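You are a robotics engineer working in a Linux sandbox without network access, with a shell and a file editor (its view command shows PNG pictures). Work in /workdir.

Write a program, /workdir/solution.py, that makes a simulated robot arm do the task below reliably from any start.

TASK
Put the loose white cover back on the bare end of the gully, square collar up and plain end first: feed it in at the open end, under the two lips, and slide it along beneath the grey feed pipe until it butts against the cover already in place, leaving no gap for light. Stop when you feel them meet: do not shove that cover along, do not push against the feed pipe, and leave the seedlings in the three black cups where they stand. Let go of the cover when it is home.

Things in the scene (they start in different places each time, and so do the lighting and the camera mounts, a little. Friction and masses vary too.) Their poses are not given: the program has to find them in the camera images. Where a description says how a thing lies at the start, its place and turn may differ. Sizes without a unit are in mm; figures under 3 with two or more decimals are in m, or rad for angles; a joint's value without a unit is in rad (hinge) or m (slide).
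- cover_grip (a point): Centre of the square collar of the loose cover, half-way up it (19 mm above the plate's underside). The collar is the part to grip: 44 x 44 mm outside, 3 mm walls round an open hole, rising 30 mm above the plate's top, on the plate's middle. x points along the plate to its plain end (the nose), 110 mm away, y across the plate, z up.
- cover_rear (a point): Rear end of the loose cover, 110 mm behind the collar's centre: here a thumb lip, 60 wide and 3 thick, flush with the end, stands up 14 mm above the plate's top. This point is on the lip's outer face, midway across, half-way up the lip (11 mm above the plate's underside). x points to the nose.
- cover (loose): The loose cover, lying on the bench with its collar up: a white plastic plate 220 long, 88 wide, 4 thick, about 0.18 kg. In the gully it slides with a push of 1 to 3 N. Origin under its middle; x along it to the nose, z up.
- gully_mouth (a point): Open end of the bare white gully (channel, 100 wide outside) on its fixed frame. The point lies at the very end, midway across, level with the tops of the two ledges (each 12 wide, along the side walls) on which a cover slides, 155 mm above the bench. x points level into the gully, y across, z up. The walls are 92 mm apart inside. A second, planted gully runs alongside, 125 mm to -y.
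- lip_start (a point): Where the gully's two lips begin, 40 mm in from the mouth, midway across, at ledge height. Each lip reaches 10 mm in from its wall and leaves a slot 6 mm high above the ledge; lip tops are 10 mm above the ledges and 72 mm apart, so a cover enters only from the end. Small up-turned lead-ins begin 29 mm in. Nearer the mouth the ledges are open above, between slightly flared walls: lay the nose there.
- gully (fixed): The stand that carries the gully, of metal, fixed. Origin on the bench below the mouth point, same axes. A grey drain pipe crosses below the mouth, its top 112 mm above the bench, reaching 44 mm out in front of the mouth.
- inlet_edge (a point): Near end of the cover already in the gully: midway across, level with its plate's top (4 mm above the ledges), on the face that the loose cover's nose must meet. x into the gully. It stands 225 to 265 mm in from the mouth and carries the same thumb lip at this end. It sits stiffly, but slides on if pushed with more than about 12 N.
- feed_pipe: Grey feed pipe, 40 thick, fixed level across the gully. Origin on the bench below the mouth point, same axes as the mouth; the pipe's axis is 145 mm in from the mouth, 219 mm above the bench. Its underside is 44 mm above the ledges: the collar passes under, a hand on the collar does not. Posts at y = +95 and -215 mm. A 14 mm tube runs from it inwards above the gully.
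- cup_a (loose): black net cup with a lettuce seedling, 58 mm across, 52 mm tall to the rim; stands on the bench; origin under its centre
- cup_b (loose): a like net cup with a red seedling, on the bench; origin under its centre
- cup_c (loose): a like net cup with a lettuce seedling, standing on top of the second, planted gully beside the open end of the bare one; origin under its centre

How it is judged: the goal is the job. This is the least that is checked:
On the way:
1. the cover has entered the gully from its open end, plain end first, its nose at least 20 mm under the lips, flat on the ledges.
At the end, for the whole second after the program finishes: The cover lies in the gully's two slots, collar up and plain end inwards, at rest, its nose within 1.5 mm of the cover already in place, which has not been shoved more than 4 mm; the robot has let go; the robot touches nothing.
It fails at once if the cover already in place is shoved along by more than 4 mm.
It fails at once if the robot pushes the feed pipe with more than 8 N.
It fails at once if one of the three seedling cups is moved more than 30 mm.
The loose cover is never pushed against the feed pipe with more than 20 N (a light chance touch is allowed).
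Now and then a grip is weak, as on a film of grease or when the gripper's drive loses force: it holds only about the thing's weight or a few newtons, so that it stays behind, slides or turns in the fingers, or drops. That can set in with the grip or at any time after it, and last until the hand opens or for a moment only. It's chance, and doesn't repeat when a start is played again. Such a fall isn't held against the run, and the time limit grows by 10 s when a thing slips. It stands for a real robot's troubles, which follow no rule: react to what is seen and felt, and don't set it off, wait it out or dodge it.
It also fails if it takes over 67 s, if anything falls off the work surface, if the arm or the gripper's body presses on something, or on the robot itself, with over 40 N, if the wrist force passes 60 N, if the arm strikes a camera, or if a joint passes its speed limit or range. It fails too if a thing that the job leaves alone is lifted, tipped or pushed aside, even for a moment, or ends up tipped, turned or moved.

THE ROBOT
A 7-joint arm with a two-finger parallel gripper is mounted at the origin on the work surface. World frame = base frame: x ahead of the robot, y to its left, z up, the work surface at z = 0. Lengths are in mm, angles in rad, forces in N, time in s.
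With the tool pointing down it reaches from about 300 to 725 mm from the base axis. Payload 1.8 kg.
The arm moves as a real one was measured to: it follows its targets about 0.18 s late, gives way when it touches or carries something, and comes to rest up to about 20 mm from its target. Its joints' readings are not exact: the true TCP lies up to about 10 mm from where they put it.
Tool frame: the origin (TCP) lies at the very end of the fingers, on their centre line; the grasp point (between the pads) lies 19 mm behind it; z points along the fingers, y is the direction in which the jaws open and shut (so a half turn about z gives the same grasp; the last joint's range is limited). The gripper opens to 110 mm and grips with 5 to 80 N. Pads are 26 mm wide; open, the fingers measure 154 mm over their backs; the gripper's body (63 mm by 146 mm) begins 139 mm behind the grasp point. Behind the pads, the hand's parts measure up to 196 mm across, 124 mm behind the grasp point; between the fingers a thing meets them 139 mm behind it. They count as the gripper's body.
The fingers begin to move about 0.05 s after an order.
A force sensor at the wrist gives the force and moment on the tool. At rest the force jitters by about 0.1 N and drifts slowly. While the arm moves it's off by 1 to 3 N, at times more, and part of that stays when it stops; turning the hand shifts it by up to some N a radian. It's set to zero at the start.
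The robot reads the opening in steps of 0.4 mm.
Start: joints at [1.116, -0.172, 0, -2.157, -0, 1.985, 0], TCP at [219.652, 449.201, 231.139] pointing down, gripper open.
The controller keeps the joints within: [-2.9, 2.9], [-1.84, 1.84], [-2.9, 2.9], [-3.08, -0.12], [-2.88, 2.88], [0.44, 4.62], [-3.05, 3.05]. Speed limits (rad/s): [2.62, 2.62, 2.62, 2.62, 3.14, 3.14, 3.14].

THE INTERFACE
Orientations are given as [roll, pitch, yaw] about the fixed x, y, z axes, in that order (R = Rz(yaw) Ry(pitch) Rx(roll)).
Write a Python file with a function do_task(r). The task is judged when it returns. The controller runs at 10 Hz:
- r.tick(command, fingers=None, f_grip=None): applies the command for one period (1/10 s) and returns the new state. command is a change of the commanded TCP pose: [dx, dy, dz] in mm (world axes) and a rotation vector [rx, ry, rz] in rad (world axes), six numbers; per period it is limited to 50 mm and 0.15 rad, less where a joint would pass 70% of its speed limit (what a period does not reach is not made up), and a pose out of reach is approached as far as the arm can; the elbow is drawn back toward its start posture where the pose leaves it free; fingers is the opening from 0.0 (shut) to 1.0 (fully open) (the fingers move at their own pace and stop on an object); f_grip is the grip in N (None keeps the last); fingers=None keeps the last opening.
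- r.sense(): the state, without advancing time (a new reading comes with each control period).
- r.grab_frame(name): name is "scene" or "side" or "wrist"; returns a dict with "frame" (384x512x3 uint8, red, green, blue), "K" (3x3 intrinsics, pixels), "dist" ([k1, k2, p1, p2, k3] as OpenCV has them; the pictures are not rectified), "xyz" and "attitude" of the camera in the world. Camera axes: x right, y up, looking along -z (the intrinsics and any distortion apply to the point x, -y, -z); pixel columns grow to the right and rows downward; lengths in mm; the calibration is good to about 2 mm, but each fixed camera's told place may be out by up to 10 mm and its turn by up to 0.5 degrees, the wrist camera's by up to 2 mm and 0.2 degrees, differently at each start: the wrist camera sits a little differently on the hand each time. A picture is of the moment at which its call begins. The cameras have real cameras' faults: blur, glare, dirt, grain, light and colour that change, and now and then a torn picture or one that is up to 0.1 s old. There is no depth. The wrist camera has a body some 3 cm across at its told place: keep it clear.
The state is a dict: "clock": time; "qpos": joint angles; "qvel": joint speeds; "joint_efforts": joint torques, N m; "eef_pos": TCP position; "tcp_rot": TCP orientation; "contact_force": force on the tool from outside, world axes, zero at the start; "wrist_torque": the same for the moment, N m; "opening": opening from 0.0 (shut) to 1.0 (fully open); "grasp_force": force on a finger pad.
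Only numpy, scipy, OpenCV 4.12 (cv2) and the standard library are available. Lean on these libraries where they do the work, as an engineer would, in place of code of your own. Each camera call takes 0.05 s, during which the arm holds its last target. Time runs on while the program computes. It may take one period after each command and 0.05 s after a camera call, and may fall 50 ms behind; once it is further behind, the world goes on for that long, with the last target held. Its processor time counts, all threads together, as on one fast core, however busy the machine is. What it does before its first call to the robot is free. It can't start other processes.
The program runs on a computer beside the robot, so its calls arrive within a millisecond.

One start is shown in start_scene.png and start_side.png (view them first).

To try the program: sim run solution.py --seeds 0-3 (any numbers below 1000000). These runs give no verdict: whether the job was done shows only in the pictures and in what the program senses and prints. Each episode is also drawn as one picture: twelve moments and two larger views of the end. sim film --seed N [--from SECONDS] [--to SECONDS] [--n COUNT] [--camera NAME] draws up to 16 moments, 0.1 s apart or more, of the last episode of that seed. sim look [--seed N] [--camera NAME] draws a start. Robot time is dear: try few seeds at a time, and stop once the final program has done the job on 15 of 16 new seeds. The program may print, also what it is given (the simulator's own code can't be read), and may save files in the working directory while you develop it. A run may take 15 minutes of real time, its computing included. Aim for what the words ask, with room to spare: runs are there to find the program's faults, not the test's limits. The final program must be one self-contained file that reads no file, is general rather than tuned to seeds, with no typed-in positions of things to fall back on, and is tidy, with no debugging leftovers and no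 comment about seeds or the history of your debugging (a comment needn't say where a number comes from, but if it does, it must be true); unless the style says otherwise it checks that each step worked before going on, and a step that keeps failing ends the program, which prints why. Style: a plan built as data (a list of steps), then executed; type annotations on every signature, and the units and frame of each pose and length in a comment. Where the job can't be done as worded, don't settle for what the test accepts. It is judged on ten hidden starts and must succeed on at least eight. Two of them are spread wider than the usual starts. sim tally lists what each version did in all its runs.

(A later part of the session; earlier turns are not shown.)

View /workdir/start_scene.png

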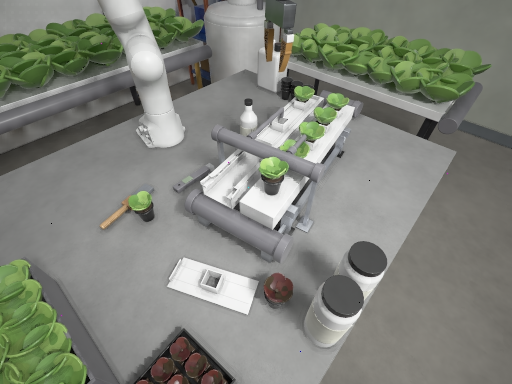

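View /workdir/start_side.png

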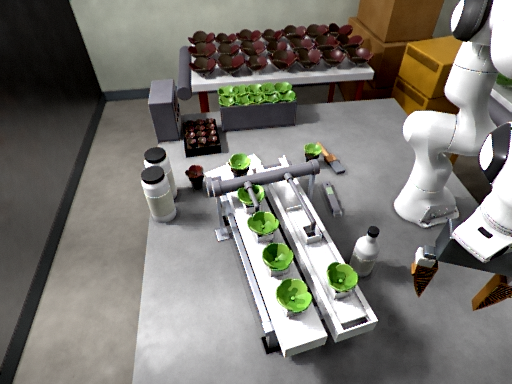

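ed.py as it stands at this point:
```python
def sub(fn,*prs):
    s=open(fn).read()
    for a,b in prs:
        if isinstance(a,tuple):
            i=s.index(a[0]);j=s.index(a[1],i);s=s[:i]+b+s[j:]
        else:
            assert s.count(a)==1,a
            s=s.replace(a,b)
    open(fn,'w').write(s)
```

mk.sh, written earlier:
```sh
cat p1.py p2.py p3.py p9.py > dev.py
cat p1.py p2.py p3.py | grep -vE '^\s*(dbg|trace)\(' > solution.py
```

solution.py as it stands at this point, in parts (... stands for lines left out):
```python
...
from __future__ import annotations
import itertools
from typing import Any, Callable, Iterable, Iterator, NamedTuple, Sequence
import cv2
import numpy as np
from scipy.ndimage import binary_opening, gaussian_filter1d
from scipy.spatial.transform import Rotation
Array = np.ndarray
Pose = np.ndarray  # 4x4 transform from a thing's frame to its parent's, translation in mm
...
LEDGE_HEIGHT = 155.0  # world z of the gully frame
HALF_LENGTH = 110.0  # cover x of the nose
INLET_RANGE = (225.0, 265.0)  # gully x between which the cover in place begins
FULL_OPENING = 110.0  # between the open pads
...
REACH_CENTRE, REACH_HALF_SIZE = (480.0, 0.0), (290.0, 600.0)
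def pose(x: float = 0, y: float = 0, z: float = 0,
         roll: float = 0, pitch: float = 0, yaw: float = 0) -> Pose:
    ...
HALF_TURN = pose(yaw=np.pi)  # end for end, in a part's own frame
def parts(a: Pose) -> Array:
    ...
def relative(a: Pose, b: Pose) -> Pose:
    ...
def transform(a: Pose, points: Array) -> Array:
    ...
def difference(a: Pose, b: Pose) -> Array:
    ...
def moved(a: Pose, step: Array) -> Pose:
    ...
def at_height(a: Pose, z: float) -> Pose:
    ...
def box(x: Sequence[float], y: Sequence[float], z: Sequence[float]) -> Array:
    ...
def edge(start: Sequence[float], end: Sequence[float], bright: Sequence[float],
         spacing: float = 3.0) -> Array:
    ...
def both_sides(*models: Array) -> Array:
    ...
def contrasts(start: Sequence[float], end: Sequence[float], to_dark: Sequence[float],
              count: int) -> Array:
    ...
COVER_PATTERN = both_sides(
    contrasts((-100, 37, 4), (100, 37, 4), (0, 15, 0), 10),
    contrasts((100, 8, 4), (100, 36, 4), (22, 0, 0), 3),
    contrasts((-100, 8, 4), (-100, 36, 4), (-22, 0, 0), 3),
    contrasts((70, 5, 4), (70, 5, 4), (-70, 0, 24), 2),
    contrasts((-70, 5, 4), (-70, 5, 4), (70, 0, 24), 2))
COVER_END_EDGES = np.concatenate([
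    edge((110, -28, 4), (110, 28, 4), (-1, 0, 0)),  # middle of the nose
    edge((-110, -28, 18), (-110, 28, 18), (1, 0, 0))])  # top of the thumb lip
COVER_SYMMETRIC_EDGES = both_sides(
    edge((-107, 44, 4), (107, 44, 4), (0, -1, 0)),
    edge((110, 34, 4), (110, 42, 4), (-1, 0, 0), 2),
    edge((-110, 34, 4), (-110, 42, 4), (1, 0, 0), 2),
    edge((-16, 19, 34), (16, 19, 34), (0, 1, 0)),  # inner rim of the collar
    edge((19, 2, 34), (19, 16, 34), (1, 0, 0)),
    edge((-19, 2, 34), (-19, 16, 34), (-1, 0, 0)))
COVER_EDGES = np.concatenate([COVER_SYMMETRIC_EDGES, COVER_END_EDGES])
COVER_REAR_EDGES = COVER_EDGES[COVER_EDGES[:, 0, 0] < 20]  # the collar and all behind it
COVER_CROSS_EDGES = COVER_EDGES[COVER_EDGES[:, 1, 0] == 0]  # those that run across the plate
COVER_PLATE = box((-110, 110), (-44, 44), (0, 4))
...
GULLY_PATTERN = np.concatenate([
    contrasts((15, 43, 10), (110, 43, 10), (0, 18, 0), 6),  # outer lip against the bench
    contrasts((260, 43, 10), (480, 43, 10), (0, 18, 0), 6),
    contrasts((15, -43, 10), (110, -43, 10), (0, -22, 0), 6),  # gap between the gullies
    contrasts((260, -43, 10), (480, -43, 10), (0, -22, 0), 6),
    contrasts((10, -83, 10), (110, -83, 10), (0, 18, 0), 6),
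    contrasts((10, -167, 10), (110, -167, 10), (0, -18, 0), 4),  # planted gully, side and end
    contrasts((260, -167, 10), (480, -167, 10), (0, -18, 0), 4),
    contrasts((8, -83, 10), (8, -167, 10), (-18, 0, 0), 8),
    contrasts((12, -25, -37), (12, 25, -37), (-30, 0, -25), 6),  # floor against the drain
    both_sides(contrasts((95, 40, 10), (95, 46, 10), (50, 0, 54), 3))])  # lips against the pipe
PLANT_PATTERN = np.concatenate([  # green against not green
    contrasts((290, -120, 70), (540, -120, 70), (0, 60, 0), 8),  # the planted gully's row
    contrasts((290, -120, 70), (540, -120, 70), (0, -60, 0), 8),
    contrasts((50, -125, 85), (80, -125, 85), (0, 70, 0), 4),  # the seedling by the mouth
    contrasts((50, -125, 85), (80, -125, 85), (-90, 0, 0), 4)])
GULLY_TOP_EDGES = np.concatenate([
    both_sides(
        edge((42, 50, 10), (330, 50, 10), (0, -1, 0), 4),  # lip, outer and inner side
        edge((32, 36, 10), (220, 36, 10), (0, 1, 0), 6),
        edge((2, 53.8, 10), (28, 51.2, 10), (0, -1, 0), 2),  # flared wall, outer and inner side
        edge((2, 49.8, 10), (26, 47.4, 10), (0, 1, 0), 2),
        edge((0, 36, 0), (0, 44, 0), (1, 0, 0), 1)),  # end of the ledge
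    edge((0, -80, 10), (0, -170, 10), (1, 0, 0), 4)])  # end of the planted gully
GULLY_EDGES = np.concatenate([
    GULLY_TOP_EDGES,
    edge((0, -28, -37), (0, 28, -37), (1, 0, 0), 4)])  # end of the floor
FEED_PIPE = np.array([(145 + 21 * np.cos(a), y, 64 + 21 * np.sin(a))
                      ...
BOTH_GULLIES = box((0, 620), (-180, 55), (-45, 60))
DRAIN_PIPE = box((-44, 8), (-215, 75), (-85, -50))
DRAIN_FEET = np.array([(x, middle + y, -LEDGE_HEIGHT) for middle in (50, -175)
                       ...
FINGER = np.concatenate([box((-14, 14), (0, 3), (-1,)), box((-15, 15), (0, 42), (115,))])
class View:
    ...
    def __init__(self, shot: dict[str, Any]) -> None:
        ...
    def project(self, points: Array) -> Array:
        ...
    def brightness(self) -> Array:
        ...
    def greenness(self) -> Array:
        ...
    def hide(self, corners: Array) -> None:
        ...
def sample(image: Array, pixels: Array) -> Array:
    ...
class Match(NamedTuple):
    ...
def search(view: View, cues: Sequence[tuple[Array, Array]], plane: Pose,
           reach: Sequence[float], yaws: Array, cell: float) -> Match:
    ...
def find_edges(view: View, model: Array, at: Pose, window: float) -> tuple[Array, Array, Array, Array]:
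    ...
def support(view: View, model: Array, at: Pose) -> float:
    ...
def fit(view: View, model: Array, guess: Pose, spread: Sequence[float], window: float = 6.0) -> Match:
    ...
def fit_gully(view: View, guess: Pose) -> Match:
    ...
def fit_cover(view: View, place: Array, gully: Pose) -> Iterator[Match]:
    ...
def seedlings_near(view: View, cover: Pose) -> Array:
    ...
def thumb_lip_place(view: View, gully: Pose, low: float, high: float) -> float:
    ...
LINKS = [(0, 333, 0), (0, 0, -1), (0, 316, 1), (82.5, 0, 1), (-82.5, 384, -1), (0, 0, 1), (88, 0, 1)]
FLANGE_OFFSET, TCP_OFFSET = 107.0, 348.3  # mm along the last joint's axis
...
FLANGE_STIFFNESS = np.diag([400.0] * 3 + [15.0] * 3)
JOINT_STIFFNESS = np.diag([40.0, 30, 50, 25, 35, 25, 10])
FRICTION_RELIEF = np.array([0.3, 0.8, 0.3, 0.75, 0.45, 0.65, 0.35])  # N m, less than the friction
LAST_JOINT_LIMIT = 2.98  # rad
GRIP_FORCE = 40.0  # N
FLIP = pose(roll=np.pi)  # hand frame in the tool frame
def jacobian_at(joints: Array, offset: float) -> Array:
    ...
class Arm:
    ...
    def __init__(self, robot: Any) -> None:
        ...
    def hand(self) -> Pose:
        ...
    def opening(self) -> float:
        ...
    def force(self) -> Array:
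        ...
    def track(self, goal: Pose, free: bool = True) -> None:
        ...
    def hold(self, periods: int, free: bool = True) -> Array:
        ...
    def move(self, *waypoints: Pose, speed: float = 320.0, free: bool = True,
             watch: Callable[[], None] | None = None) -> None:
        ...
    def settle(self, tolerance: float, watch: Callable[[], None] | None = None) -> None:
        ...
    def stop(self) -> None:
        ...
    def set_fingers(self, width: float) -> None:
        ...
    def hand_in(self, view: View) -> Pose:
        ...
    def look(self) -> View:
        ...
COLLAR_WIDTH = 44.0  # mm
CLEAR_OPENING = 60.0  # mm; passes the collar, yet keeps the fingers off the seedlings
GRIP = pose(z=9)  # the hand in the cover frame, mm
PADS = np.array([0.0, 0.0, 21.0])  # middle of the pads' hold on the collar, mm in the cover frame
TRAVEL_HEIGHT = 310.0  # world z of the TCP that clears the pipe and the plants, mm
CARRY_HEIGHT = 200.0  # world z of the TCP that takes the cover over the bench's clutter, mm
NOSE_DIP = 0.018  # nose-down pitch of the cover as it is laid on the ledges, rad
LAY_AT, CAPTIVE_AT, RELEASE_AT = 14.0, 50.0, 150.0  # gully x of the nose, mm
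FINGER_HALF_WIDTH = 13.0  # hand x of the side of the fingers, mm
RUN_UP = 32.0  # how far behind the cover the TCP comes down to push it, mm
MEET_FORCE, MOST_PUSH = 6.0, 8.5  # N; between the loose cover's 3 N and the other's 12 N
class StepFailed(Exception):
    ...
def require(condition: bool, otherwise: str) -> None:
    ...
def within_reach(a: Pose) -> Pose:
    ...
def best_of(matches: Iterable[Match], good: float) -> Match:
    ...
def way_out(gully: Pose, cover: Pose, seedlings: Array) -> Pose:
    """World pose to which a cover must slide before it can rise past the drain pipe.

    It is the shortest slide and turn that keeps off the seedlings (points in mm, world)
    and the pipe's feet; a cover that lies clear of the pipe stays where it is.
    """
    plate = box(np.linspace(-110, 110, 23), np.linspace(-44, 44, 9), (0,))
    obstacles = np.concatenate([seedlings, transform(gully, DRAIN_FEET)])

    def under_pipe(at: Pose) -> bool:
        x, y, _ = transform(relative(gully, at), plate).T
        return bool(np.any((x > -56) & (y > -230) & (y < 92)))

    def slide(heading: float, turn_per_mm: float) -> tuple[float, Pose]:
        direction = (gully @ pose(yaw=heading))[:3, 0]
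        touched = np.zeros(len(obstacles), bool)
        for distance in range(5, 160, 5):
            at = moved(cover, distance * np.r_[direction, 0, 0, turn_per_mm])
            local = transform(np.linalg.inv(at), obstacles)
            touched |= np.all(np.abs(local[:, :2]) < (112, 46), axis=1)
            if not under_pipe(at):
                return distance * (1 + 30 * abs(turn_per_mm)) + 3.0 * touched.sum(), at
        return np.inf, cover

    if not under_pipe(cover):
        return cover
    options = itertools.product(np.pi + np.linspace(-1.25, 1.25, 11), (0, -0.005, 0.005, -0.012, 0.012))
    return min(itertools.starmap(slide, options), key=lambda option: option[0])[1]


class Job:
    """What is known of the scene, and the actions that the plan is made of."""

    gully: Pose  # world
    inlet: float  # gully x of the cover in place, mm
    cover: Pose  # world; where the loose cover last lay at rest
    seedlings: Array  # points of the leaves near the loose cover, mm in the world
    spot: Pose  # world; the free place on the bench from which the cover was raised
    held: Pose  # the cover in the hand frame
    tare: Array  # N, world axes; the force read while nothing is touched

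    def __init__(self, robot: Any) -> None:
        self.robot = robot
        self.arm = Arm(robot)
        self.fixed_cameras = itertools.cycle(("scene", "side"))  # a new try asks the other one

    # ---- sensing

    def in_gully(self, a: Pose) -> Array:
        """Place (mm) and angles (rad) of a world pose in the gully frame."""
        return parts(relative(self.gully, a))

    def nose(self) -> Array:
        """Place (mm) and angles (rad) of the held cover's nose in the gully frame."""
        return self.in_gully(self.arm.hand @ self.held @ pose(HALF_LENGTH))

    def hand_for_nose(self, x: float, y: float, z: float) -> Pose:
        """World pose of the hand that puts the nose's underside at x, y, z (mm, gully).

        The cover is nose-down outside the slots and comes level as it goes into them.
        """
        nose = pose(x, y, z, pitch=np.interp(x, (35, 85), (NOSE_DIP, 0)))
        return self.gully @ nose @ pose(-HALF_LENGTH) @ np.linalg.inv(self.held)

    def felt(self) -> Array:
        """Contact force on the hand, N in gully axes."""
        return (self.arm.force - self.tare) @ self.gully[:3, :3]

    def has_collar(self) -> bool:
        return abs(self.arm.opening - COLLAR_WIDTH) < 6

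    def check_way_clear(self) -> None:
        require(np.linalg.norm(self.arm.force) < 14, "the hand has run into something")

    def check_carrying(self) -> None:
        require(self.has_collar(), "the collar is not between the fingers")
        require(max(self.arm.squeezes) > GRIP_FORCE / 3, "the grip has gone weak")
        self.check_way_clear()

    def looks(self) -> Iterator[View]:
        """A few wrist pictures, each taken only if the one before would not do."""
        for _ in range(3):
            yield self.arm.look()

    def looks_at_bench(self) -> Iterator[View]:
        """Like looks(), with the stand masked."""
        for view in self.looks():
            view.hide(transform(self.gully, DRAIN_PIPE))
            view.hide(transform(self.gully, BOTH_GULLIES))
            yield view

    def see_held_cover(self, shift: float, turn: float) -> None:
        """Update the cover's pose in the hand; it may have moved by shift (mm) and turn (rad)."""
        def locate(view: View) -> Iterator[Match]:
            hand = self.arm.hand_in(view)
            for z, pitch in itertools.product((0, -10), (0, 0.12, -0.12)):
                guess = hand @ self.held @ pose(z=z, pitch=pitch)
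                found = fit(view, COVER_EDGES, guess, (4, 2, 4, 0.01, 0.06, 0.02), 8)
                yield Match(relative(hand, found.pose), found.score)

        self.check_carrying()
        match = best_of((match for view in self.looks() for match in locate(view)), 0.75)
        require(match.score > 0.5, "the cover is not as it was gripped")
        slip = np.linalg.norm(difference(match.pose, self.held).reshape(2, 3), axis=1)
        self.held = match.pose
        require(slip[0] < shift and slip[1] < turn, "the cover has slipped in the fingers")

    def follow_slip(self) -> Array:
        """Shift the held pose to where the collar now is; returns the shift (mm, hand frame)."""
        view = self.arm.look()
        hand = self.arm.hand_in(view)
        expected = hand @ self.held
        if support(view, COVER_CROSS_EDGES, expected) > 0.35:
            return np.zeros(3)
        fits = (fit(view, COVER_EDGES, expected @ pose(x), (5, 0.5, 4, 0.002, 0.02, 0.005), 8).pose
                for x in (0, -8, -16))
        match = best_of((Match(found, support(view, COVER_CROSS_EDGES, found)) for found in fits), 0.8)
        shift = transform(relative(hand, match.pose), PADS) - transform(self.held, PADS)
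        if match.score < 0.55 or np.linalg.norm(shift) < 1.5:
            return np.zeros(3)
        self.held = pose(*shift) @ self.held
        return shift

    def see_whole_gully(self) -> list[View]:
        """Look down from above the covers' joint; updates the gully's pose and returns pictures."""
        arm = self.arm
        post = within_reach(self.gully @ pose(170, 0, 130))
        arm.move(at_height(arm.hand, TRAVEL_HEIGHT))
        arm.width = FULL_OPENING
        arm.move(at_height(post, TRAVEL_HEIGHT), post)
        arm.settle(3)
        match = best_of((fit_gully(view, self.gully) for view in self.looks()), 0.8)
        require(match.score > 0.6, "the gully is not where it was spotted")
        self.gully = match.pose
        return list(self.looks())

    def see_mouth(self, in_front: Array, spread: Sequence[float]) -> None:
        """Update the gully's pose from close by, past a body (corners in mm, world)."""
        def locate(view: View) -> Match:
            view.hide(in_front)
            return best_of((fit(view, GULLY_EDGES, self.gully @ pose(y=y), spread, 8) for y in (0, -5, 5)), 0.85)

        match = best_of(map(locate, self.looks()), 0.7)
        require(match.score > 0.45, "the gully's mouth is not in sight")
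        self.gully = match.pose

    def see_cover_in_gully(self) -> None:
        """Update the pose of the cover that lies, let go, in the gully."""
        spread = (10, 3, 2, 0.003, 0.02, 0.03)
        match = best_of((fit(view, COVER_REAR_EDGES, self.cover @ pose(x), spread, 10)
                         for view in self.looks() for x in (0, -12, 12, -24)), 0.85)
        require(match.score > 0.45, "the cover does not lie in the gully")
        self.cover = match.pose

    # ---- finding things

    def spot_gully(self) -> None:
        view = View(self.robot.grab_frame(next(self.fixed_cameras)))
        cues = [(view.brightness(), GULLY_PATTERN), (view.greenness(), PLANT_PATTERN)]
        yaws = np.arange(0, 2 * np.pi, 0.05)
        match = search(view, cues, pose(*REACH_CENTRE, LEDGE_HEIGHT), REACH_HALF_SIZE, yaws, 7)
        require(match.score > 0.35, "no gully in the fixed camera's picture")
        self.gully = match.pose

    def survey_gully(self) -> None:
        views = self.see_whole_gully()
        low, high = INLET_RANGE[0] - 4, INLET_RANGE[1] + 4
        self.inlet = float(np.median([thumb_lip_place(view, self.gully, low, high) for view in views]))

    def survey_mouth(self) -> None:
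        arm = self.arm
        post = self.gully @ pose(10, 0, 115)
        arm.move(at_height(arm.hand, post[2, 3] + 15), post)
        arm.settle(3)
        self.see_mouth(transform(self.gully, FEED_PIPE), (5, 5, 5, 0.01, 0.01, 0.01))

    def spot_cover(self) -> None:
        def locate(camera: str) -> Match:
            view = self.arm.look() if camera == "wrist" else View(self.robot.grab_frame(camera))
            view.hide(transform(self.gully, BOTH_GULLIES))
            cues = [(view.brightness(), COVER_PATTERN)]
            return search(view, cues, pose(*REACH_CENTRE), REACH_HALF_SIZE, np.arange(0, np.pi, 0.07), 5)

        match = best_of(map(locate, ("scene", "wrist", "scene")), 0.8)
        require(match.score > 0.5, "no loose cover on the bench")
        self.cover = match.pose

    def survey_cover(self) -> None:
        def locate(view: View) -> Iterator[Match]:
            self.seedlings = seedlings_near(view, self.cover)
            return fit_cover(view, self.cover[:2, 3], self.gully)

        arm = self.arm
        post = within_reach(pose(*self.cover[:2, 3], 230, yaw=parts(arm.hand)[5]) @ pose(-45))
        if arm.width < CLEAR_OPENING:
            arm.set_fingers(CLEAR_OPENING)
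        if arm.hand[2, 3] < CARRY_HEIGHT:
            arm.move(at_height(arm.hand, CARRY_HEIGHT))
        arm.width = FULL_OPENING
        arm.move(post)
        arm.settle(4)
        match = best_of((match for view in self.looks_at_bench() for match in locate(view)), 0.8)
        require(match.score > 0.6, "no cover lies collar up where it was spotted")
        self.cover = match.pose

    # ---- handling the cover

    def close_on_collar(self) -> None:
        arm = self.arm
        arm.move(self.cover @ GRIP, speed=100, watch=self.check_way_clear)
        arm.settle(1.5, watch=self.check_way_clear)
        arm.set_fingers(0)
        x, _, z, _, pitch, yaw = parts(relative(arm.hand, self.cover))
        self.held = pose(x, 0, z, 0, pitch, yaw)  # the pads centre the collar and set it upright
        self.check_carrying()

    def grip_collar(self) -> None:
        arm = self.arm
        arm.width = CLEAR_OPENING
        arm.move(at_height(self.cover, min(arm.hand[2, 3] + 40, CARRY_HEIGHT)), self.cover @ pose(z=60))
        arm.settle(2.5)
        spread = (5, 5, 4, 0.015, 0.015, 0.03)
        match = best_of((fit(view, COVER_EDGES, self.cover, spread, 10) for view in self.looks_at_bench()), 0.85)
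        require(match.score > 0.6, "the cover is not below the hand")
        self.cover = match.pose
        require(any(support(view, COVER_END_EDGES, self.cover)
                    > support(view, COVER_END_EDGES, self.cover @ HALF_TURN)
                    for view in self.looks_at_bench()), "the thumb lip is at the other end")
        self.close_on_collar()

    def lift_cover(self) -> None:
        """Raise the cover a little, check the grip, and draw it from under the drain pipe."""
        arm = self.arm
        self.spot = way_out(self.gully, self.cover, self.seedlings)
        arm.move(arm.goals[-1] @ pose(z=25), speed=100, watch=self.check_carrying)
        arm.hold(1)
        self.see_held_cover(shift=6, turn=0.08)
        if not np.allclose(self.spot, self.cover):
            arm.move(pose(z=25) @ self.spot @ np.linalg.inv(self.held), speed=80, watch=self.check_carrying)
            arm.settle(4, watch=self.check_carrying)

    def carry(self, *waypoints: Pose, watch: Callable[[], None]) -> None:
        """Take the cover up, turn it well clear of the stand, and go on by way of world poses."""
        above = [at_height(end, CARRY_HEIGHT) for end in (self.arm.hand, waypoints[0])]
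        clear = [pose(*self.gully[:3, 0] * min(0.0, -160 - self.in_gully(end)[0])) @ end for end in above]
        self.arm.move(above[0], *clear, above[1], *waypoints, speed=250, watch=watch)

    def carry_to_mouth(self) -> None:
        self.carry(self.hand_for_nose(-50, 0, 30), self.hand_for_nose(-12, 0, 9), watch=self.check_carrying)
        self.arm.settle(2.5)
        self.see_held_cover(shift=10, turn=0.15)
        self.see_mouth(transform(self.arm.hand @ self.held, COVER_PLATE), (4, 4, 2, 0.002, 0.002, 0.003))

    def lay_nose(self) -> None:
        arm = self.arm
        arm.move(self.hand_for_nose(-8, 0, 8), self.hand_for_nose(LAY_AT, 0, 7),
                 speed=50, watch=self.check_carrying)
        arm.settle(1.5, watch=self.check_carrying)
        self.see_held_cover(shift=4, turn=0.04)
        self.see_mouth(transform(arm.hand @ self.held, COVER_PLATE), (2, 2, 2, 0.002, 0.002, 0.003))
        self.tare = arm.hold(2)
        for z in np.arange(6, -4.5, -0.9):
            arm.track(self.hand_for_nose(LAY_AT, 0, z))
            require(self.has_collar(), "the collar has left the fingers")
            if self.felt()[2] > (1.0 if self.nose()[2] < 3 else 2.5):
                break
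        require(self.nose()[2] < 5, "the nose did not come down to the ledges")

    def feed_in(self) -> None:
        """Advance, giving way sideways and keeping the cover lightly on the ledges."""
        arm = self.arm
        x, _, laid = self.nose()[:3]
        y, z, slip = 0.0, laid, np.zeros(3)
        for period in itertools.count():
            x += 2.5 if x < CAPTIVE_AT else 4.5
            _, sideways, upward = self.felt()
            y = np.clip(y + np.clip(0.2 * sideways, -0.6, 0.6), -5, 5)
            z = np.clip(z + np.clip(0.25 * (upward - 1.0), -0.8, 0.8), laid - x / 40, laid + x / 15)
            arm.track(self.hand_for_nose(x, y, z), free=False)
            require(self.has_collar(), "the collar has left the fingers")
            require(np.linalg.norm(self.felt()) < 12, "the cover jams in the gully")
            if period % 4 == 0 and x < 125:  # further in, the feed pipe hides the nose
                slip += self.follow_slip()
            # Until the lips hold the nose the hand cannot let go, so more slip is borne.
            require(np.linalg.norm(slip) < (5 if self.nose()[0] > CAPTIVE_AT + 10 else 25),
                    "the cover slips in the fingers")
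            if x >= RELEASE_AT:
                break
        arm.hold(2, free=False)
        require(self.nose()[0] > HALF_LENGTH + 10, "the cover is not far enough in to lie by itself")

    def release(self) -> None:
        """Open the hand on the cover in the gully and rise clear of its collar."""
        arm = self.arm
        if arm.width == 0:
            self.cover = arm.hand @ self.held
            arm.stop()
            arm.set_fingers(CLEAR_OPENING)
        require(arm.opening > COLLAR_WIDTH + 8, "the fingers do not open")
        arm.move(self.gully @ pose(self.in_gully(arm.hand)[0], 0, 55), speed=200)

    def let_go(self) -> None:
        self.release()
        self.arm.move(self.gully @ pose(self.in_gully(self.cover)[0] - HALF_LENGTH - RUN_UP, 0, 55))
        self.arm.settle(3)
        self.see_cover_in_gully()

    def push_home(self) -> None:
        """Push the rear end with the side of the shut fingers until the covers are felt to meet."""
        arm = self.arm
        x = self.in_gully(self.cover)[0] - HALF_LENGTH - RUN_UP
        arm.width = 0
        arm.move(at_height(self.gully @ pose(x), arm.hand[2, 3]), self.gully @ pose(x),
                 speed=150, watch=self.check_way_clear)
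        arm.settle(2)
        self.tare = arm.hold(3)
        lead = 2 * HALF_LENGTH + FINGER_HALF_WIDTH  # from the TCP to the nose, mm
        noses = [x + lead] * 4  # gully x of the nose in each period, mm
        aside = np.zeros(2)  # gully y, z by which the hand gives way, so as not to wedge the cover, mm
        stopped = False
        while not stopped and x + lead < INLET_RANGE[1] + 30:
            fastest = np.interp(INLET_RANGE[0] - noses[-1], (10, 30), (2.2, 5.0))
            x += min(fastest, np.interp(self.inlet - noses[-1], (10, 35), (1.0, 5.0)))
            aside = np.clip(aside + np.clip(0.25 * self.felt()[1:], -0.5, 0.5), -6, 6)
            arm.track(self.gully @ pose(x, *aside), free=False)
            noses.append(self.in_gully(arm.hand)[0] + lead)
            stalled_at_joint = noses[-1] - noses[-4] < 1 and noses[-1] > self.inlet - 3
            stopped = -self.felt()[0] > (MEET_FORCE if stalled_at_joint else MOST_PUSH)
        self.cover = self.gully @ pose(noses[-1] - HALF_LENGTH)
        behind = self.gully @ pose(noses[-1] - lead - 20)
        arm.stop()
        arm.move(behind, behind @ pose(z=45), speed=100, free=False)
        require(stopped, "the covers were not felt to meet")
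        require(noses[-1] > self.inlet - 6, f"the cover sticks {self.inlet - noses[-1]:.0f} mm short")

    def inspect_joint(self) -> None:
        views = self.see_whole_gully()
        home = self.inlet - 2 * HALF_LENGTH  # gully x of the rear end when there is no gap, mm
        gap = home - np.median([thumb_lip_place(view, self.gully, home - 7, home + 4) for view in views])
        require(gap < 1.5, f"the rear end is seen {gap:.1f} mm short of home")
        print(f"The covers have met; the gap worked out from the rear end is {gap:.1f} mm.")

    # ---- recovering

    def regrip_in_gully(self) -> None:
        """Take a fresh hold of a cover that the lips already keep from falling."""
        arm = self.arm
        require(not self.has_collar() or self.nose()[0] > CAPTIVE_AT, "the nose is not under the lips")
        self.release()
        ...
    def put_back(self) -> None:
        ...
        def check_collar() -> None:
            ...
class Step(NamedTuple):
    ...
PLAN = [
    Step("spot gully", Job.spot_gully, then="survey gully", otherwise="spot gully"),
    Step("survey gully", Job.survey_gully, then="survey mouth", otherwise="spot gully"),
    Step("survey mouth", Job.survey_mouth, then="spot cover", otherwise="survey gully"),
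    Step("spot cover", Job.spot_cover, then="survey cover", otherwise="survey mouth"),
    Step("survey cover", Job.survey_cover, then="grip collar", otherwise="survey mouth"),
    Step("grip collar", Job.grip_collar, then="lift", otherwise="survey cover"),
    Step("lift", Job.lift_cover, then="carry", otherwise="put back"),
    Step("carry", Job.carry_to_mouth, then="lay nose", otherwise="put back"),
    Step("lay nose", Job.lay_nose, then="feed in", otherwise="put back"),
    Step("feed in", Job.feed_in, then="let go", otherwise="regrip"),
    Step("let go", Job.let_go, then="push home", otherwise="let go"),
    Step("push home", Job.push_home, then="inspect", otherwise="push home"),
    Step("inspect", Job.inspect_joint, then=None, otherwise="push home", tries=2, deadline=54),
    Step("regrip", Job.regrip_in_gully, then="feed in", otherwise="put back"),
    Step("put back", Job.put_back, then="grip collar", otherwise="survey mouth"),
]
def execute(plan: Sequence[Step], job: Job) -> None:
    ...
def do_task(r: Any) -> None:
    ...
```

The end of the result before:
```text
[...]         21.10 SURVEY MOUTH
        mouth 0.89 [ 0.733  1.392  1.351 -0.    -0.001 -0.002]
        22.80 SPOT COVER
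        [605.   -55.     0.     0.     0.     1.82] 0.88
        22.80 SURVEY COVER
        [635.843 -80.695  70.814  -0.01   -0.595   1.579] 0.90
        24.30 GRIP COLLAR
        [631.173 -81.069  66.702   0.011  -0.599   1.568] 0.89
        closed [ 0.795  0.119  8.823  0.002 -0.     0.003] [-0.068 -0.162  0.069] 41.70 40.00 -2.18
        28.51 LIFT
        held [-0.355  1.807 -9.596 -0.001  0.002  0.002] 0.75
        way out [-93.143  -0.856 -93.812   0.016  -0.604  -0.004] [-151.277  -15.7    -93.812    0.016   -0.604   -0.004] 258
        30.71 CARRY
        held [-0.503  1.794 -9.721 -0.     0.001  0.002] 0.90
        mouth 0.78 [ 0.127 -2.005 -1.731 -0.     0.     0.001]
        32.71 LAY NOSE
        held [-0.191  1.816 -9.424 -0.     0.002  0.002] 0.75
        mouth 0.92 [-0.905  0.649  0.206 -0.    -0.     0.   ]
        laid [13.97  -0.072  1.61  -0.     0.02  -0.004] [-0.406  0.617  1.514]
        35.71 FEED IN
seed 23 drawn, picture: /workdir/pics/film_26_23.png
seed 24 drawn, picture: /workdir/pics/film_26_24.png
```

```bash
cd /workdir; python3 - <<'E'
from ed import sub
if 'shove =' not in open('p3.py').read():
  sub('p3.py',
(("        gap = home - np.median(","\n    # ---- recovering"),'''        rear, inlet = (np.median([thumb_lip_place(view, self.gully, *span) for view in views])
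                       for span in ((home - 7, home + 7), (self.inlet - 3, self.inlet + 7)))
        gap, shove = inlet - rear - 2 * HALF_LENGTH, inlet - self.inlet
        dbg("gap", gap, keep=("after", 0, self.gully))
        require(gap < 1.5, f"the thumb lips show a gap of {gap:.1f} mm")
        print(f"The covers have met. By their thumb lips the gap is {gap:.1f} mm "
              f"and the cover in place has moved {shove:.1f} mm.")
'''))
E
sh mk.sh; python3 -c "import solution"; awk 'length>110{print FILENAME":"NR": "length}' solution.py; wc -l solution.py; sed -n '1,40p;/-- the actions/,$p' solution.py
```

```text
solution.py:692: 113
solution.py:774: 113
solution.py:922: 113
987 solution.py
"""Put the loose cover back into the gully and slide it home.

The fixed cameras give rough places; the wrist camera gives exact ones, by fitting
the parts' edges. The cover is carried by its collar and fed under the lips. The hand
lets go well short of the feed pipe and pushes the cover's rear end until it feels the
two covers meet.

Lengths are in mm, angles in rad, forces in N, times in s. Frames:
  world  the robot's base, as the joint readings have it; the bench is z = 0
  hand   the tool frame turned over: origin at the TCP, z up the fingers, camera towards +x
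  gully  origin at the mouth at ledge height, x into the gully, z up
  cover  origin under the plate's middle, x to the nose, z up
"""
from __future__ import annotations

import itertools
from typing import Any, Callable, Iterable, Iterator, NamedTuple, Sequence

import cv2
import numpy as np
from scipy.ndimage import binary_opening, gaussian_filter1d
from scipy.spatial.transform import Rotation

Array = np.ndarray
Pose = np.ndarray  # 4x4 transform from a thing's frame to its parent's, translation in mm

cv2.setNumThreads(1)

# Sizes of the parts, mm.
LEDGE_HEIGHT = 155.0  # world z of the gully frame
HALF_LENGTH = 110.0  # cover x of the nose
INLET_RANGE = (225.0, 265.0)  # gully x between which the cover in place begins
FULL_OPENING = 110.0  # between the open pads

# The part of the bench that is searched: a box round the arm's reach, x and y in mm, world.
REACH_CENTRE, REACH_HALF_SIZE = (480.0, 0.0), (290.0, 600.0)


# ---------------------------------------------------------------- geometry

# ---------------------------------------------------------------- the actions

COLLAR_WIDTH = 44.0  # mm
CLEAR_OPENING = 60.0  # mm; passes the collar, yet keeps the fingers off the seedlings
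GRIP = pose(z=9)  # the hand in the cover frame, mm
PADS = np.array([0.0, 0.0, 21.0])  # middle of the pads' hold on the collar, mm in the cover frame
TRAVEL_HEIGHT = 310.0  # world z of the TCP that clears the pipe and the plants, mm
CARRY_HEIGHT = 200.0  # world z of the TCP that takes the cover over the bench's clutter, mm
NOSE_DIP = 0.018  # nose-down pitch of the cover as it is laid on the ledges, rad
LAY_AT, CAPTIVE_AT, RELEASE_AT = 14.0, 50.0, 150.0  # gully x of the nose, mm
FINGER_HALF_WIDTH = 13.0  # hand x of the side of the fingers, mm
RUN_UP = 32.0  # how far behind the cover the TCP comes down to push it, mm
MEET_FORCE, MOST_PUSH = 6.0, 8.5  # N; between the loose cover's 3 N and the other's 12 N


class StepFailed(Exception):
    """A step's check did not hold."""


def require(condition: bool, otherwise: str) -> None:
    if not condition:
        raise StepFailed(otherwise)


def within_reach(a: Pose) -> Pose:
    """A world pose to look from, drawn in to 675 mm from the base axis if need be."""
    result = a.copy()
    result[:2, 3] *= min(1.0, 675 / np.linalg.norm(a[:2, 3]))
    return result


def best_of(matches: Iterable[Match], good: float) -> Match:
    """The first match whose score is good, or else the best of them."""
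    best = Match(np.eye(4), -1.0)
    for match in matches:
        if match.score > best.score:
            best = match
        if best.score >= good:
            break
    return best


def way_out(gully: Pose, cover: Pose, seedlings: Array) -> Pose:
    """World pose to which a cover must slide before it can rise past the drain pipe.

    It is the shortest slide and turn that keeps off the seedlings (points in mm, world)
    and the pipe's feet; a cover that lies clear of the pipe stays where it is.
    """
    plate = box(np.linspace(-110, 110, 23), np.linspace(-44, 44, 9), (0,))
    obstacles = np.concatenate([seedlings, transform(gully, DRAIN_FEET)])

    def under_pipe(at: Pose) -> bool:
        x, y, _ = transform(relative(gully, at), plate).T
        return bool(np.any((x > -56) & (y > -230) & (y < 92)))

    def slide(heading: float, turn_per_mm: float) -> tuple[float, Pose]:
        direction = (gully @ pose(yaw=heading))[:3, 0]
        touched = np.zeros(len(obstacles), bool)
        for distance in range(5, 160, 5):
            at = moved(cover, distance * np.r_[direction, 0, 0, turn_per_mm])
            local = transform(np.linalg.inv(at), obstacles)
            touched |= np.all(np.abs(local[:, :2]) < (112, 46), axis=1)
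            if not under_pipe(at):
                return distance * (1 + 30 * abs(turn_per_mm)) + 3.0 * touched.sum(), at
        return np.inf, cover

    if not under_pipe(cover):
        return cover
    options = itertools.product(np.pi + np.linspace(-1.25, 1.25, 11), (0, -0.005, 0.005, -0.012, 0.012))
    return min(itertools.starmap(slide, options), key=lambda option: option[0])[1]


class Job:
    """What is known of the scene, and the actions that the plan is made of."""

    gully: Pose  # world
    inlet: float  # gully x of the cover in place, mm
    cover: Pose  # world; where the loose cover last lay at rest
    seedlings: Array  # points of the leaves near the loose cover, mm in the world
    spot: Pose  # world; the free place on the bench from which the cover was raised
    held: Pose  # the cover in the hand frame
    tare: Array  # N, world axes; the force read while nothing is touched

    def __init__(self, robot: Any) -> None:
        self.robot = robot
        self.arm = Arm(robot)
        self.fixed_cameras = itertools.cycle(("scene", "side"))  # a new try asks the other one

    # ---- sensing

    def in_gully(self, a: Pose) -> Array:
        """Place (mm) and angles (rad) of a world pose in the gully frame."""
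        return parts(relative(self.gully, a))

    def nose(self) -> Array:
        """Place (mm) and angles (rad) of the held cover's nose in the gully frame."""
        return self.in_gully(self.arm.hand @ self.held @ pose(HALF_LENGTH))

    def hand_for_nose(self, x: float, y: float, z: float) -> Pose:
        """World pose of the hand that puts the nose's underside at x, y, z (mm, gully).

        The cover is nose-down outside the slots and comes level as it goes into them.
        """
        nose = pose(x, y, z, pitch=np.interp(x, (35, 85), (NOSE_DIP, 0)))
        return self.gully @ nose @ pose(-HALF_LENGTH) @ np.linalg.inv(self.held)

    def felt(self) -> Array:
        """Contact force on the hand, N in gully axes."""
        return (self.arm.force - self.tare) @ self.gully[:3, :3]

    def has_collar(self) -> bool:
        return abs(self.arm.opening - COLLAR_WIDTH) < 6

    def check_way_clear(self) -> None:
        require(np.linalg.norm(self.arm.force) < 14, "the hand has run into something")

    def check_carrying(self) -> None:
        require(self.has_collar(), "the collar is not between the fingers")
        require(max(self.arm.squeezes) > GRIP_FORCE / 3, "the grip has gone weak")
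        self.check_way_clear()

    def looks(self) -> Iterator[View]:
        """A few wrist pictures, each taken only if the one before would not do."""
        for _ in range(3):
            yield self.arm.look()

    def looks_at_bench(self) -> Iterator[View]:
        """Like looks(), with the stand masked."""
        for view in self.looks():
            view.hide(transform(self.gully, DRAIN_PIPE))
            view.hide(transform(self.gully, BOTH_GULLIES))
            yield view

    def see_held_cover(self, shift: float, turn: float) -> None:
        """Update the cover's pose in the hand; it may have moved by shift (mm) and turn (rad)."""
        def locate(view: View) -> Iterator[Match]:
            hand = self.arm.hand_in(view)
            for z, pitch in itertools.product((0, -10), (0, 0.12, -0.12)):
                guess = hand @ self.held @ pose(z=z, pitch=pitch)
                found = fit(view, COVER_EDGES, guess, (4, 2, 4, 0.01, 0.06, 0.02), 8)
                yield Match(relative(hand, found.pose), found.score)

        self.check_carrying()
        match = best_of((match for view in self.looks() for match in locate(view)), 0.75)
        require(match.score > 0.5, "the cover is not as it was gripped")
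        slip = np.linalg.norm(difference(match.pose, self.held).reshape(2, 3), axis=1)
        self.held = match.pose
        require(slip[0] < shift and slip[1] < turn, "the cover has slipped in the fingers")

    def follow_slip(self) -> Array:
        """Shift the held pose to where the collar now is; returns the shift (mm, hand frame)."""
        view = self.arm.look()
        hand = self.arm.hand_in(view)
        expected = hand @ self.held
        if support(view, COVER_CROSS_EDGES, expected) > 0.35:
            return np.zeros(3)
        fits = (fit(view, COVER_EDGES, expected @ pose(x), (5, 0.5, 4, 0.002, 0.02, 0.005), 8).pose
                for x in (0, -8, -16))
        match = best_of((Match(found, support(view, COVER_CROSS_EDGES, found)) for found in fits), 0.8)
        shift = transform(relative(hand, match.pose), PADS) - transform(self.held, PADS)
        if match.score < 0.55 or np.linalg.norm(shift) < 1.5:
            return np.zeros(3)
        self.held = pose(*shift) @ self.held
        return shift

    def see_whole_gully(self) -> list[View]:
        """Look down from above the covers' joint; updates the gully's pose and returns pictures."""
        arm = self.arm
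        post = within_reach(self.gully @ pose(170, 0, 130))
        arm.move(at_height(arm.hand, TRAVEL_HEIGHT))
        arm.width = FULL_OPENING
        arm.move(at_height(post, TRAVEL_HEIGHT), post)
        arm.settle(3)
        match = best_of((fit_gully(view, self.gully) for view in self.looks()), 0.8)
        require(match.score > 0.6, "the gully is not where it was spotted")
        self.gully = match.pose
        return list(self.looks())

    def see_mouth(self, in_front: Array, spread: Sequence[float]) -> None:
        """Update the gully's pose from close by, past a body (corners in mm, world)."""
        def locate(view: View) -> Match:
            view.hide(in_front)
            return best_of((fit(view, GULLY_EDGES, self.gully @ pose(y=y), spread, 8) for y in (0, -5, 5)), 0.85)

        match = best_of(map(locate, self.looks()), 0.7)
        require(match.score > 0.45, "the gully's mouth is not in sight")
        self.gully = match.pose

    def see_cover_in_gully(self) -> None:
        """Update the pose of the cover that lies, let go, in the gully."""
        spread = (10, 3, 2, 0.003, 0.02, 0.03)
        match = best_of((fit(view, COVER_REAR_EDGES, self.cover @ pose(x), spread, 10)
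                         for view in self.looks() for x in (0, -12, 12, -24)), 0.85)
        require(match.score > 0.45, "the cover does not lie in the gully")
        self.cover = match.pose

    # ---- finding things

    def spot_gully(self) -> None:
        view = View(self.robot.grab_frame(next(self.fixed_cameras)))
        cues = [(view.brightness(), GULLY_PATTERN), (view.greenness(), PLANT_PATTERN)]
        yaws = np.arange(0, 2 * np.pi, 0.05)
        match = search(view, cues, pose(*REACH_CENTRE, LEDGE_HEIGHT), REACH_HALF_SIZE, yaws, 7)
        require(match.score > 0.35, "no gully in the fixed camera's picture")
        self.gully = match.pose

    def survey_gully(self) -> None:
        views = self.see_whole_gully()
        low, high = INLET_RANGE[0] - 4, INLET_RANGE[1] + 4
        self.inlet = float(np.median([thumb_lip_place(view, self.gully, low, high) for view in views]))

    def survey_mouth(self) -> None:
        arm = self.arm
        post = self.gully @ pose(10, 0, 115)
        arm.move(at_height(arm.hand, post[2, 3] + 15), post)
        arm.settle(3)
        self.see_mouth(transform(self.gully, FEED_PIPE), (5, 5, 5, 0.01, 0.01, 0.01))

    def spot_cover(self) -> None:
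        def locate(camera: str) -> Match:
            view = self.arm.look() if camera == "wrist" else View(self.robot.grab_frame(camera))
            view.hide(transform(self.gully, BOTH_GULLIES))
            cues = [(view.brightness(), COVER_PATTERN)]
            return search(view, cues, pose(*REACH_CENTRE), REACH_HALF_SIZE, np.arange(0, np.pi, 0.07), 5)

        match = best_of(map(locate, ("scene", "wrist", "scene")), 0.8)
        require(match.score > 0.5, "no loose cover on the bench")
        self.cover = match.pose

    def survey_cover(self) -> None:
        def locate(view: View) -> Iterator[Match]:
            self.seedlings = seedlings_near(view, self.cover)
            return fit_cover(view, self.cover[:2, 3], self.gully)

        arm = self.arm
        post = within_reach(pose(*self.cover[:2, 3], 230, yaw=parts(arm.hand)[5]) @ pose(-45))
        if arm.width < CLEAR_OPENING:
            arm.set_fingers(CLEAR_OPENING)
        if arm.hand[2, 3] < CARRY_HEIGHT:
            arm.move(at_height(arm.hand, CARRY_HEIGHT))
        arm.width = FULL_OPENING
        arm.move(post)
        arm.settle(4)
        match = best_of((match for view in self.looks_at_bench() for match in locate(view)), 0.8)
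        require(match.score > 0.6, "no cover lies collar up where it was spotted")
        self.cover = match.pose

    # ---- handling the cover

    def close_on_collar(self) -> None:
        arm = self.arm
        arm.move(self.cover @ GRIP, speed=100, watch=self.check_way_clear)
        arm.settle(1.5, watch=self.check_way_clear)
        arm.set_fingers(0)
        x, _, z, _, pitch, yaw = parts(relative(arm.hand, self.cover))
        self.held = pose(x, 0, z, 0, pitch, yaw)  # the pads centre the collar and set it upright
        self.check_carrying()

    def grip_collar(self) -> None:
        arm = self.arm
        arm.width = CLEAR_OPENING
        arm.move(at_height(self.cover, min(arm.hand[2, 3] + 40, CARRY_HEIGHT)), self.cover @ pose(z=60))
        arm.settle(2.5)
        spread = (5, 5, 4, 0.015, 0.015, 0.03)
        match = best_of((fit(view, COVER_EDGES, self.cover, spread, 10) for view in self.looks_at_bench()), 0.85)
        require(match.score > 0.6, "the cover is not below the hand")
        self.cover = match.pose
        require(any(support(view, COVER_END_EDGES, self.cover)
                    > support(view, COVER_END_EDGES, self.cover @ HALF_TURN)
                    for view in self.looks_at_bench()), "the thumb lip is at the other end")
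        self.close_on_collar()

    def lift_cover(self) -> None:
        """Raise the cover a little, check the grip, and draw it from under the drain pipe."""
        arm = self.arm
        self.spot = way_out(self.gully, self.cover, self.seedlings)
        arm.move(arm.goals[-1] @ pose(z=25), speed=100, watch=self.check_carrying)
        arm.hold(1)
        self.see_held_cover(shift=6, turn=0.08)
        if not np.allclose(self.spot, self.cover):
            arm.move(pose(z=25) @ self.spot @ np.linalg.inv(self.held), speed=80, watch=self.check_carrying)
            arm.settle(4, watch=self.check_carrying)

    def carry(self, *waypoints: Pose, watch: Callable[[], None]) -> None:
        """Take the cover up, turn it well clear of the stand, and go on by way of world poses."""
        above = [at_height(end, CARRY_HEIGHT) for end in (self.arm.hand, waypoints[0])]
        clear = [pose(*self.gully[:3, 0] * min(0.0, -160 - self.in_gully(end)[0])) @ end for end in above]
        self.arm.move(above[0], *clear, above[1], *waypoints, speed=250, watch=watch)

    def carry_to_mouth(self) -> None:
        self.carry(self.hand_for_nose(-50, 0, 30), self.hand_for_nose(-12, 0, 9), watch=self.check_carrying)
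        self.arm.settle(2.5)
        self.see_held_cover(shift=10, turn=0.15)
        self.see_mouth(transform(self.arm.hand @ self.held, COVER_PLATE), (4, 4, 2, 0.002, 0.002, 0.003))

    def lay_nose(self) -> None:
        arm = self.arm
        arm.move(self.hand_for_nose(-8, 0, 8), self.hand_for_nose(LAY_AT, 0, 7),
                 speed=50, watch=self.check_carrying)
        arm.settle(1.5, watch=self.check_carrying)
        self.see_held_cover(shift=4, turn=0.04)
        self.see_mouth(transform(arm.hand @ self.held, COVER_PLATE), (2, 2, 2, 0.002, 0.002, 0.003))
        self.tare = arm.hold(2)
        for z in np.arange(6, -4.5, -0.9):
            arm.track(self.hand_for_nose(LAY_AT, 0, z))
            require(self.has_collar(), "the collar has left the fingers")
            if self.felt()[2] > (1.0 if self.nose()[2] < 3 else 2.5):
                break
        require(self.nose()[2] < 5, "the nose did not come down to the ledges")

    def feed_in(self) -> None:
        """Advance, giving way sideways and keeping the cover lightly on the ledges."""
        arm = self.arm
        x, _, laid = self.nose()[:3]
        y, z, slip = 0.0, laid, np.zeros(3)
        for period in itertools.count():
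            x += 2.5 if x < CAPTIVE_AT else 4.5
            _, sideways, upward = self.felt()
            y = np.clip(y + np.clip(0.2 * sideways, -0.6, 0.6), -5, 5)
            z = np.clip(z + np.clip(0.25 * (upward - 1.0), -0.8, 0.8), laid - x / 40, laid + x / 15)
            arm.track(self.hand_for_nose(x, y, z), free=False)
            require(self.has_collar(), "the collar has left the fingers")
            require(np.linalg.norm(self.felt()) < 12, "the cover jams in the gully")
            if period % 4 == 0 and x < 125:  # further in, the feed pipe hides the nose
                slip += self.follow_slip()
            # Until the lips hold the nose the hand cannot let go, so more slip is borne.
            require(np.linalg.norm(slip) < (5 if self.nose()[0] > CAPTIVE_AT + 10 else 25),
                    "the cover slips in the fingers")
            if x >= RELEASE_AT:
                break
        arm.hold(2, free=False)
        require(self.nose()[0] > HALF_LENGTH + 10, "the cover is not far enough in to lie by itself")

    def release(self) -> None:
        """Open the hand on the cover in the gully and rise clear of its collar."""
        arm = self.arm
        if arm.width == 0:
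            self.cover = arm.hand @ self.held
            arm.stop()
            arm.set_fingers(CLEAR_OPENING)
        require(arm.opening > COLLAR_WIDTH + 8, "the fingers do not open")
        arm.move(self.gully @ pose(self.in_gully(arm.hand)[0], 0, 55), speed=200)

    def let_go(self) -> None:
        self.release()
        self.arm.move(self.gully @ pose(self.in_gully(self.cover)[0] - HALF_LENGTH - RUN_UP, 0, 55))
        self.arm.settle(3)
        self.see_cover_in_gully()

    def push_home(self) -> None:
        """Push the rear end with the side of the shut fingers until the covers are felt to meet."""
        arm = self.arm
        x = self.in_gully(self.cover)[0] - HALF_LENGTH - RUN_UP
        arm.width = 0
        arm.move(at_height(self.gully @ pose(x), arm.hand[2, 3]), self.gully @ pose(x),
                 speed=150, watch=self.check_way_clear)
        arm.settle(2)
        self.tare = arm.hold(3)
        lead = 2 * HALF_LENGTH + FINGER_HALF_WIDTH  # from the TCP to the nose, mm
        noses = [x + lead] * 4  # gully x of the nose in each period, mm
        aside = np.zeros(2)  # gully y, z by which the hand gives way, so as not to wedge the cover, mm
        stopped = False
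        while not stopped and x + lead < INLET_RANGE[1] + 30:
            fastest = np.interp(INLET_RANGE[0] - noses[-1], (10, 30), (2.2, 5.0))
            x += min(fastest, np.interp(self.inlet - noses[-1], (10, 35), (1.0, 5.0)))
            aside = np.clip(aside + np.clip(0.25 * self.felt()[1:], -0.5, 0.5), -6, 6)
            arm.track(self.gully @ pose(x, *aside), free=False)
            noses.append(self.in_gully(arm.hand)[0] + lead)
            stalled_at_joint = noses[-1] - noses[-4] < 1 and noses[-1] > self.inlet - 3
            stopped = -self.felt()[0] > (MEET_FORCE if stalled_at_joint else MOST_PUSH)
        self.cover = self.gully @ pose(noses[-1] - HALF_LENGTH)
        behind = self.gully @ pose(noses[-1] - lead - 20)
        arm.stop()
        arm.move(behind, behind @ pose(z=45), speed=100, free=False)
        require(stopped, "the covers were not felt to meet")
        require(noses[-1] > self.inlet - 6, f"the cover sticks {self.inlet - noses[-1]:.0f} mm short")

    def inspect_joint(self) -> None:
        views = self.see_whole_gully()
        home = self.inlet - 2 * HALF_LENGTH  # gully x of the rear end when there is no gap, mm
        rear, inlet = (np.median([thumb_lip_place(view, self.gully, *span) for view in views])
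                       for span in ((home - 7, home + 7), (self.inlet - 3, self.inlet + 7)))
        gap, shove = inlet - rear - 2 * HALF_LENGTH, inlet - self.inlet
        require(gap < 1.5, f"the thumb lips show a gap of {gap:.1f} mm")
        print(f"The covers have met. By their thumb lips the gap is {gap:.1f} mm "
              f"and the cover in place has moved {shove:.1f} mm.")

    # ---- recovering

    def regrip_in_gully(self) -> None:
        """Take a fresh hold of a cover that the lips already keep from falling."""
        arm = self.arm
        require(not self.has_collar() or self.nose()[0] > CAPTIVE_AT, "the nose is not under the lips")
        self.release()
        arm.settle(3)
        self.see_cover_in_gully()
        arm.move(self.cover @ pose(z=50), speed=150)
        self.close_on_collar()
        arm.move(self.hand_for_nose(self.nose()[0], 0, 0), speed=30, free=False)

    def put_back(self) -> None:
        """Set the cover down where it was picked up, to take a fresh hold there."""
        def check_collar() -> None:
            require(self.has_collar(), "the cover is no longer in the hand")

        arm = self.arm
        try:
            check_collar()
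            x, _, z = self.nose()[:3]
            if x > -20 and z > -20:
                arm.move(pose(*self.gully[:3, 0] * (-30 - x)) @ arm.hand, speed=100, free=False)
            if z < 45 - LEDGE_HEIGHT:  # hardly off the bench: straight down
                self.cover = moved(self.cover, difference(arm.hand @ self.held, self.cover) * [1, 1, 0, 0, 0, 1])
            else:
                self.cover = at_height(self.spot, self.gully[2, 3] - LEDGE_HEIGHT)
            down = self.cover @ np.linalg.inv(self.held)
            if np.linalg.norm(difference(down, arm.hand)[[0, 1, 5]] * [1, 1, HALF_LENGTH]) > 30:
                self.carry(pose(z=20) @ down, watch=check_collar)
            else:
                arm.move(pose(z=15) @ down, speed=200, watch=check_collar)
            arm.move(down, speed=60)
            arm.hold(2, free=False)
        finally:
            arm.set_fingers(CLEAR_OPENING)


# ---------------------------------------------------------------- the plan

class Step(NamedTuple):
    name: str
    action: Callable[[Job], None]  # raises StepFailed if it did not work
    then: str | None  # the step that follows; None ends the job
    otherwise: str  # the step to take after a failure
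    tries: int = 3  # this many failures end the program
    deadline: float = np.inf  # so does one after this time, s


PLAN = [
    Step("spot gully", Job.spot_gully, then="survey gully", otherwise="spot gully"),
    Step("survey gully", Job.survey_gully, then="survey mouth", otherwise="spot gully"),
    Step("survey mouth", Job.survey_mouth, then="spot cover", otherwise="survey gully"),
    Step("spot cover", Job.spot_cover, then="survey cover", otherwise="survey mouth"),
    Step("survey cover", Job.survey_cover, then="grip collar", otherwise="survey mouth"),
    Step("grip collar", Job.grip_collar, then="lift", otherwise="survey cover"),
    Step("lift", Job.lift_cover, then="carry", otherwise="put back"),
    Step("carry", Job.carry_to_mouth, then="lay nose", otherwise="put back"),
    Step("lay nose", Job.lay_nose, then="feed in", otherwise="put back"),
    Step("feed in", Job.feed_in, then="let go", otherwise="regrip"),
    Step("let go", Job.let_go, then="push home", otherwise="let go"),
    Step("push home", Job.push_home, then="inspect", otherwise="push home"),
    Step("inspect", Job.inspect_joint, then=None, otherwise="push home", tries=2, deadline=54),
    Step("regrip", Job.regrip_in_gully, then="feed in", otherwise="put back"),
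    Step("put back", Job.put_back, then="grip collar", otherwise="survey mouth"),
]


def execute(plan: Sequence[Step], job: Job) -> None:
    """Run a plan from its first step until it ends or one step has failed too often."""
    steps = {step.name: step for step in plan}
    failures = dict.fromkeys(steps, 0)
    name: str | None = plan[0].name
    while name is not None:
        step = steps[name]
        try:
            step.action(job)
            name = step.then
        except StepFailed as reason:
            failures[step.name] += 1
            print(f"At {job.arm.state['clock']:.1f} s, '{step.name}' failed: {reason}.")
            job.arm.stop()
            if failures[step.name] == step.tries or job.arm.state["clock"] > step.deadline:
                print(f"Giving up: no tries or no time left for '{step.name}'.")
                return
            name = step.otherwise


def do_task(r: Any) -> None:
    execute(PLAN, Job(r))
```

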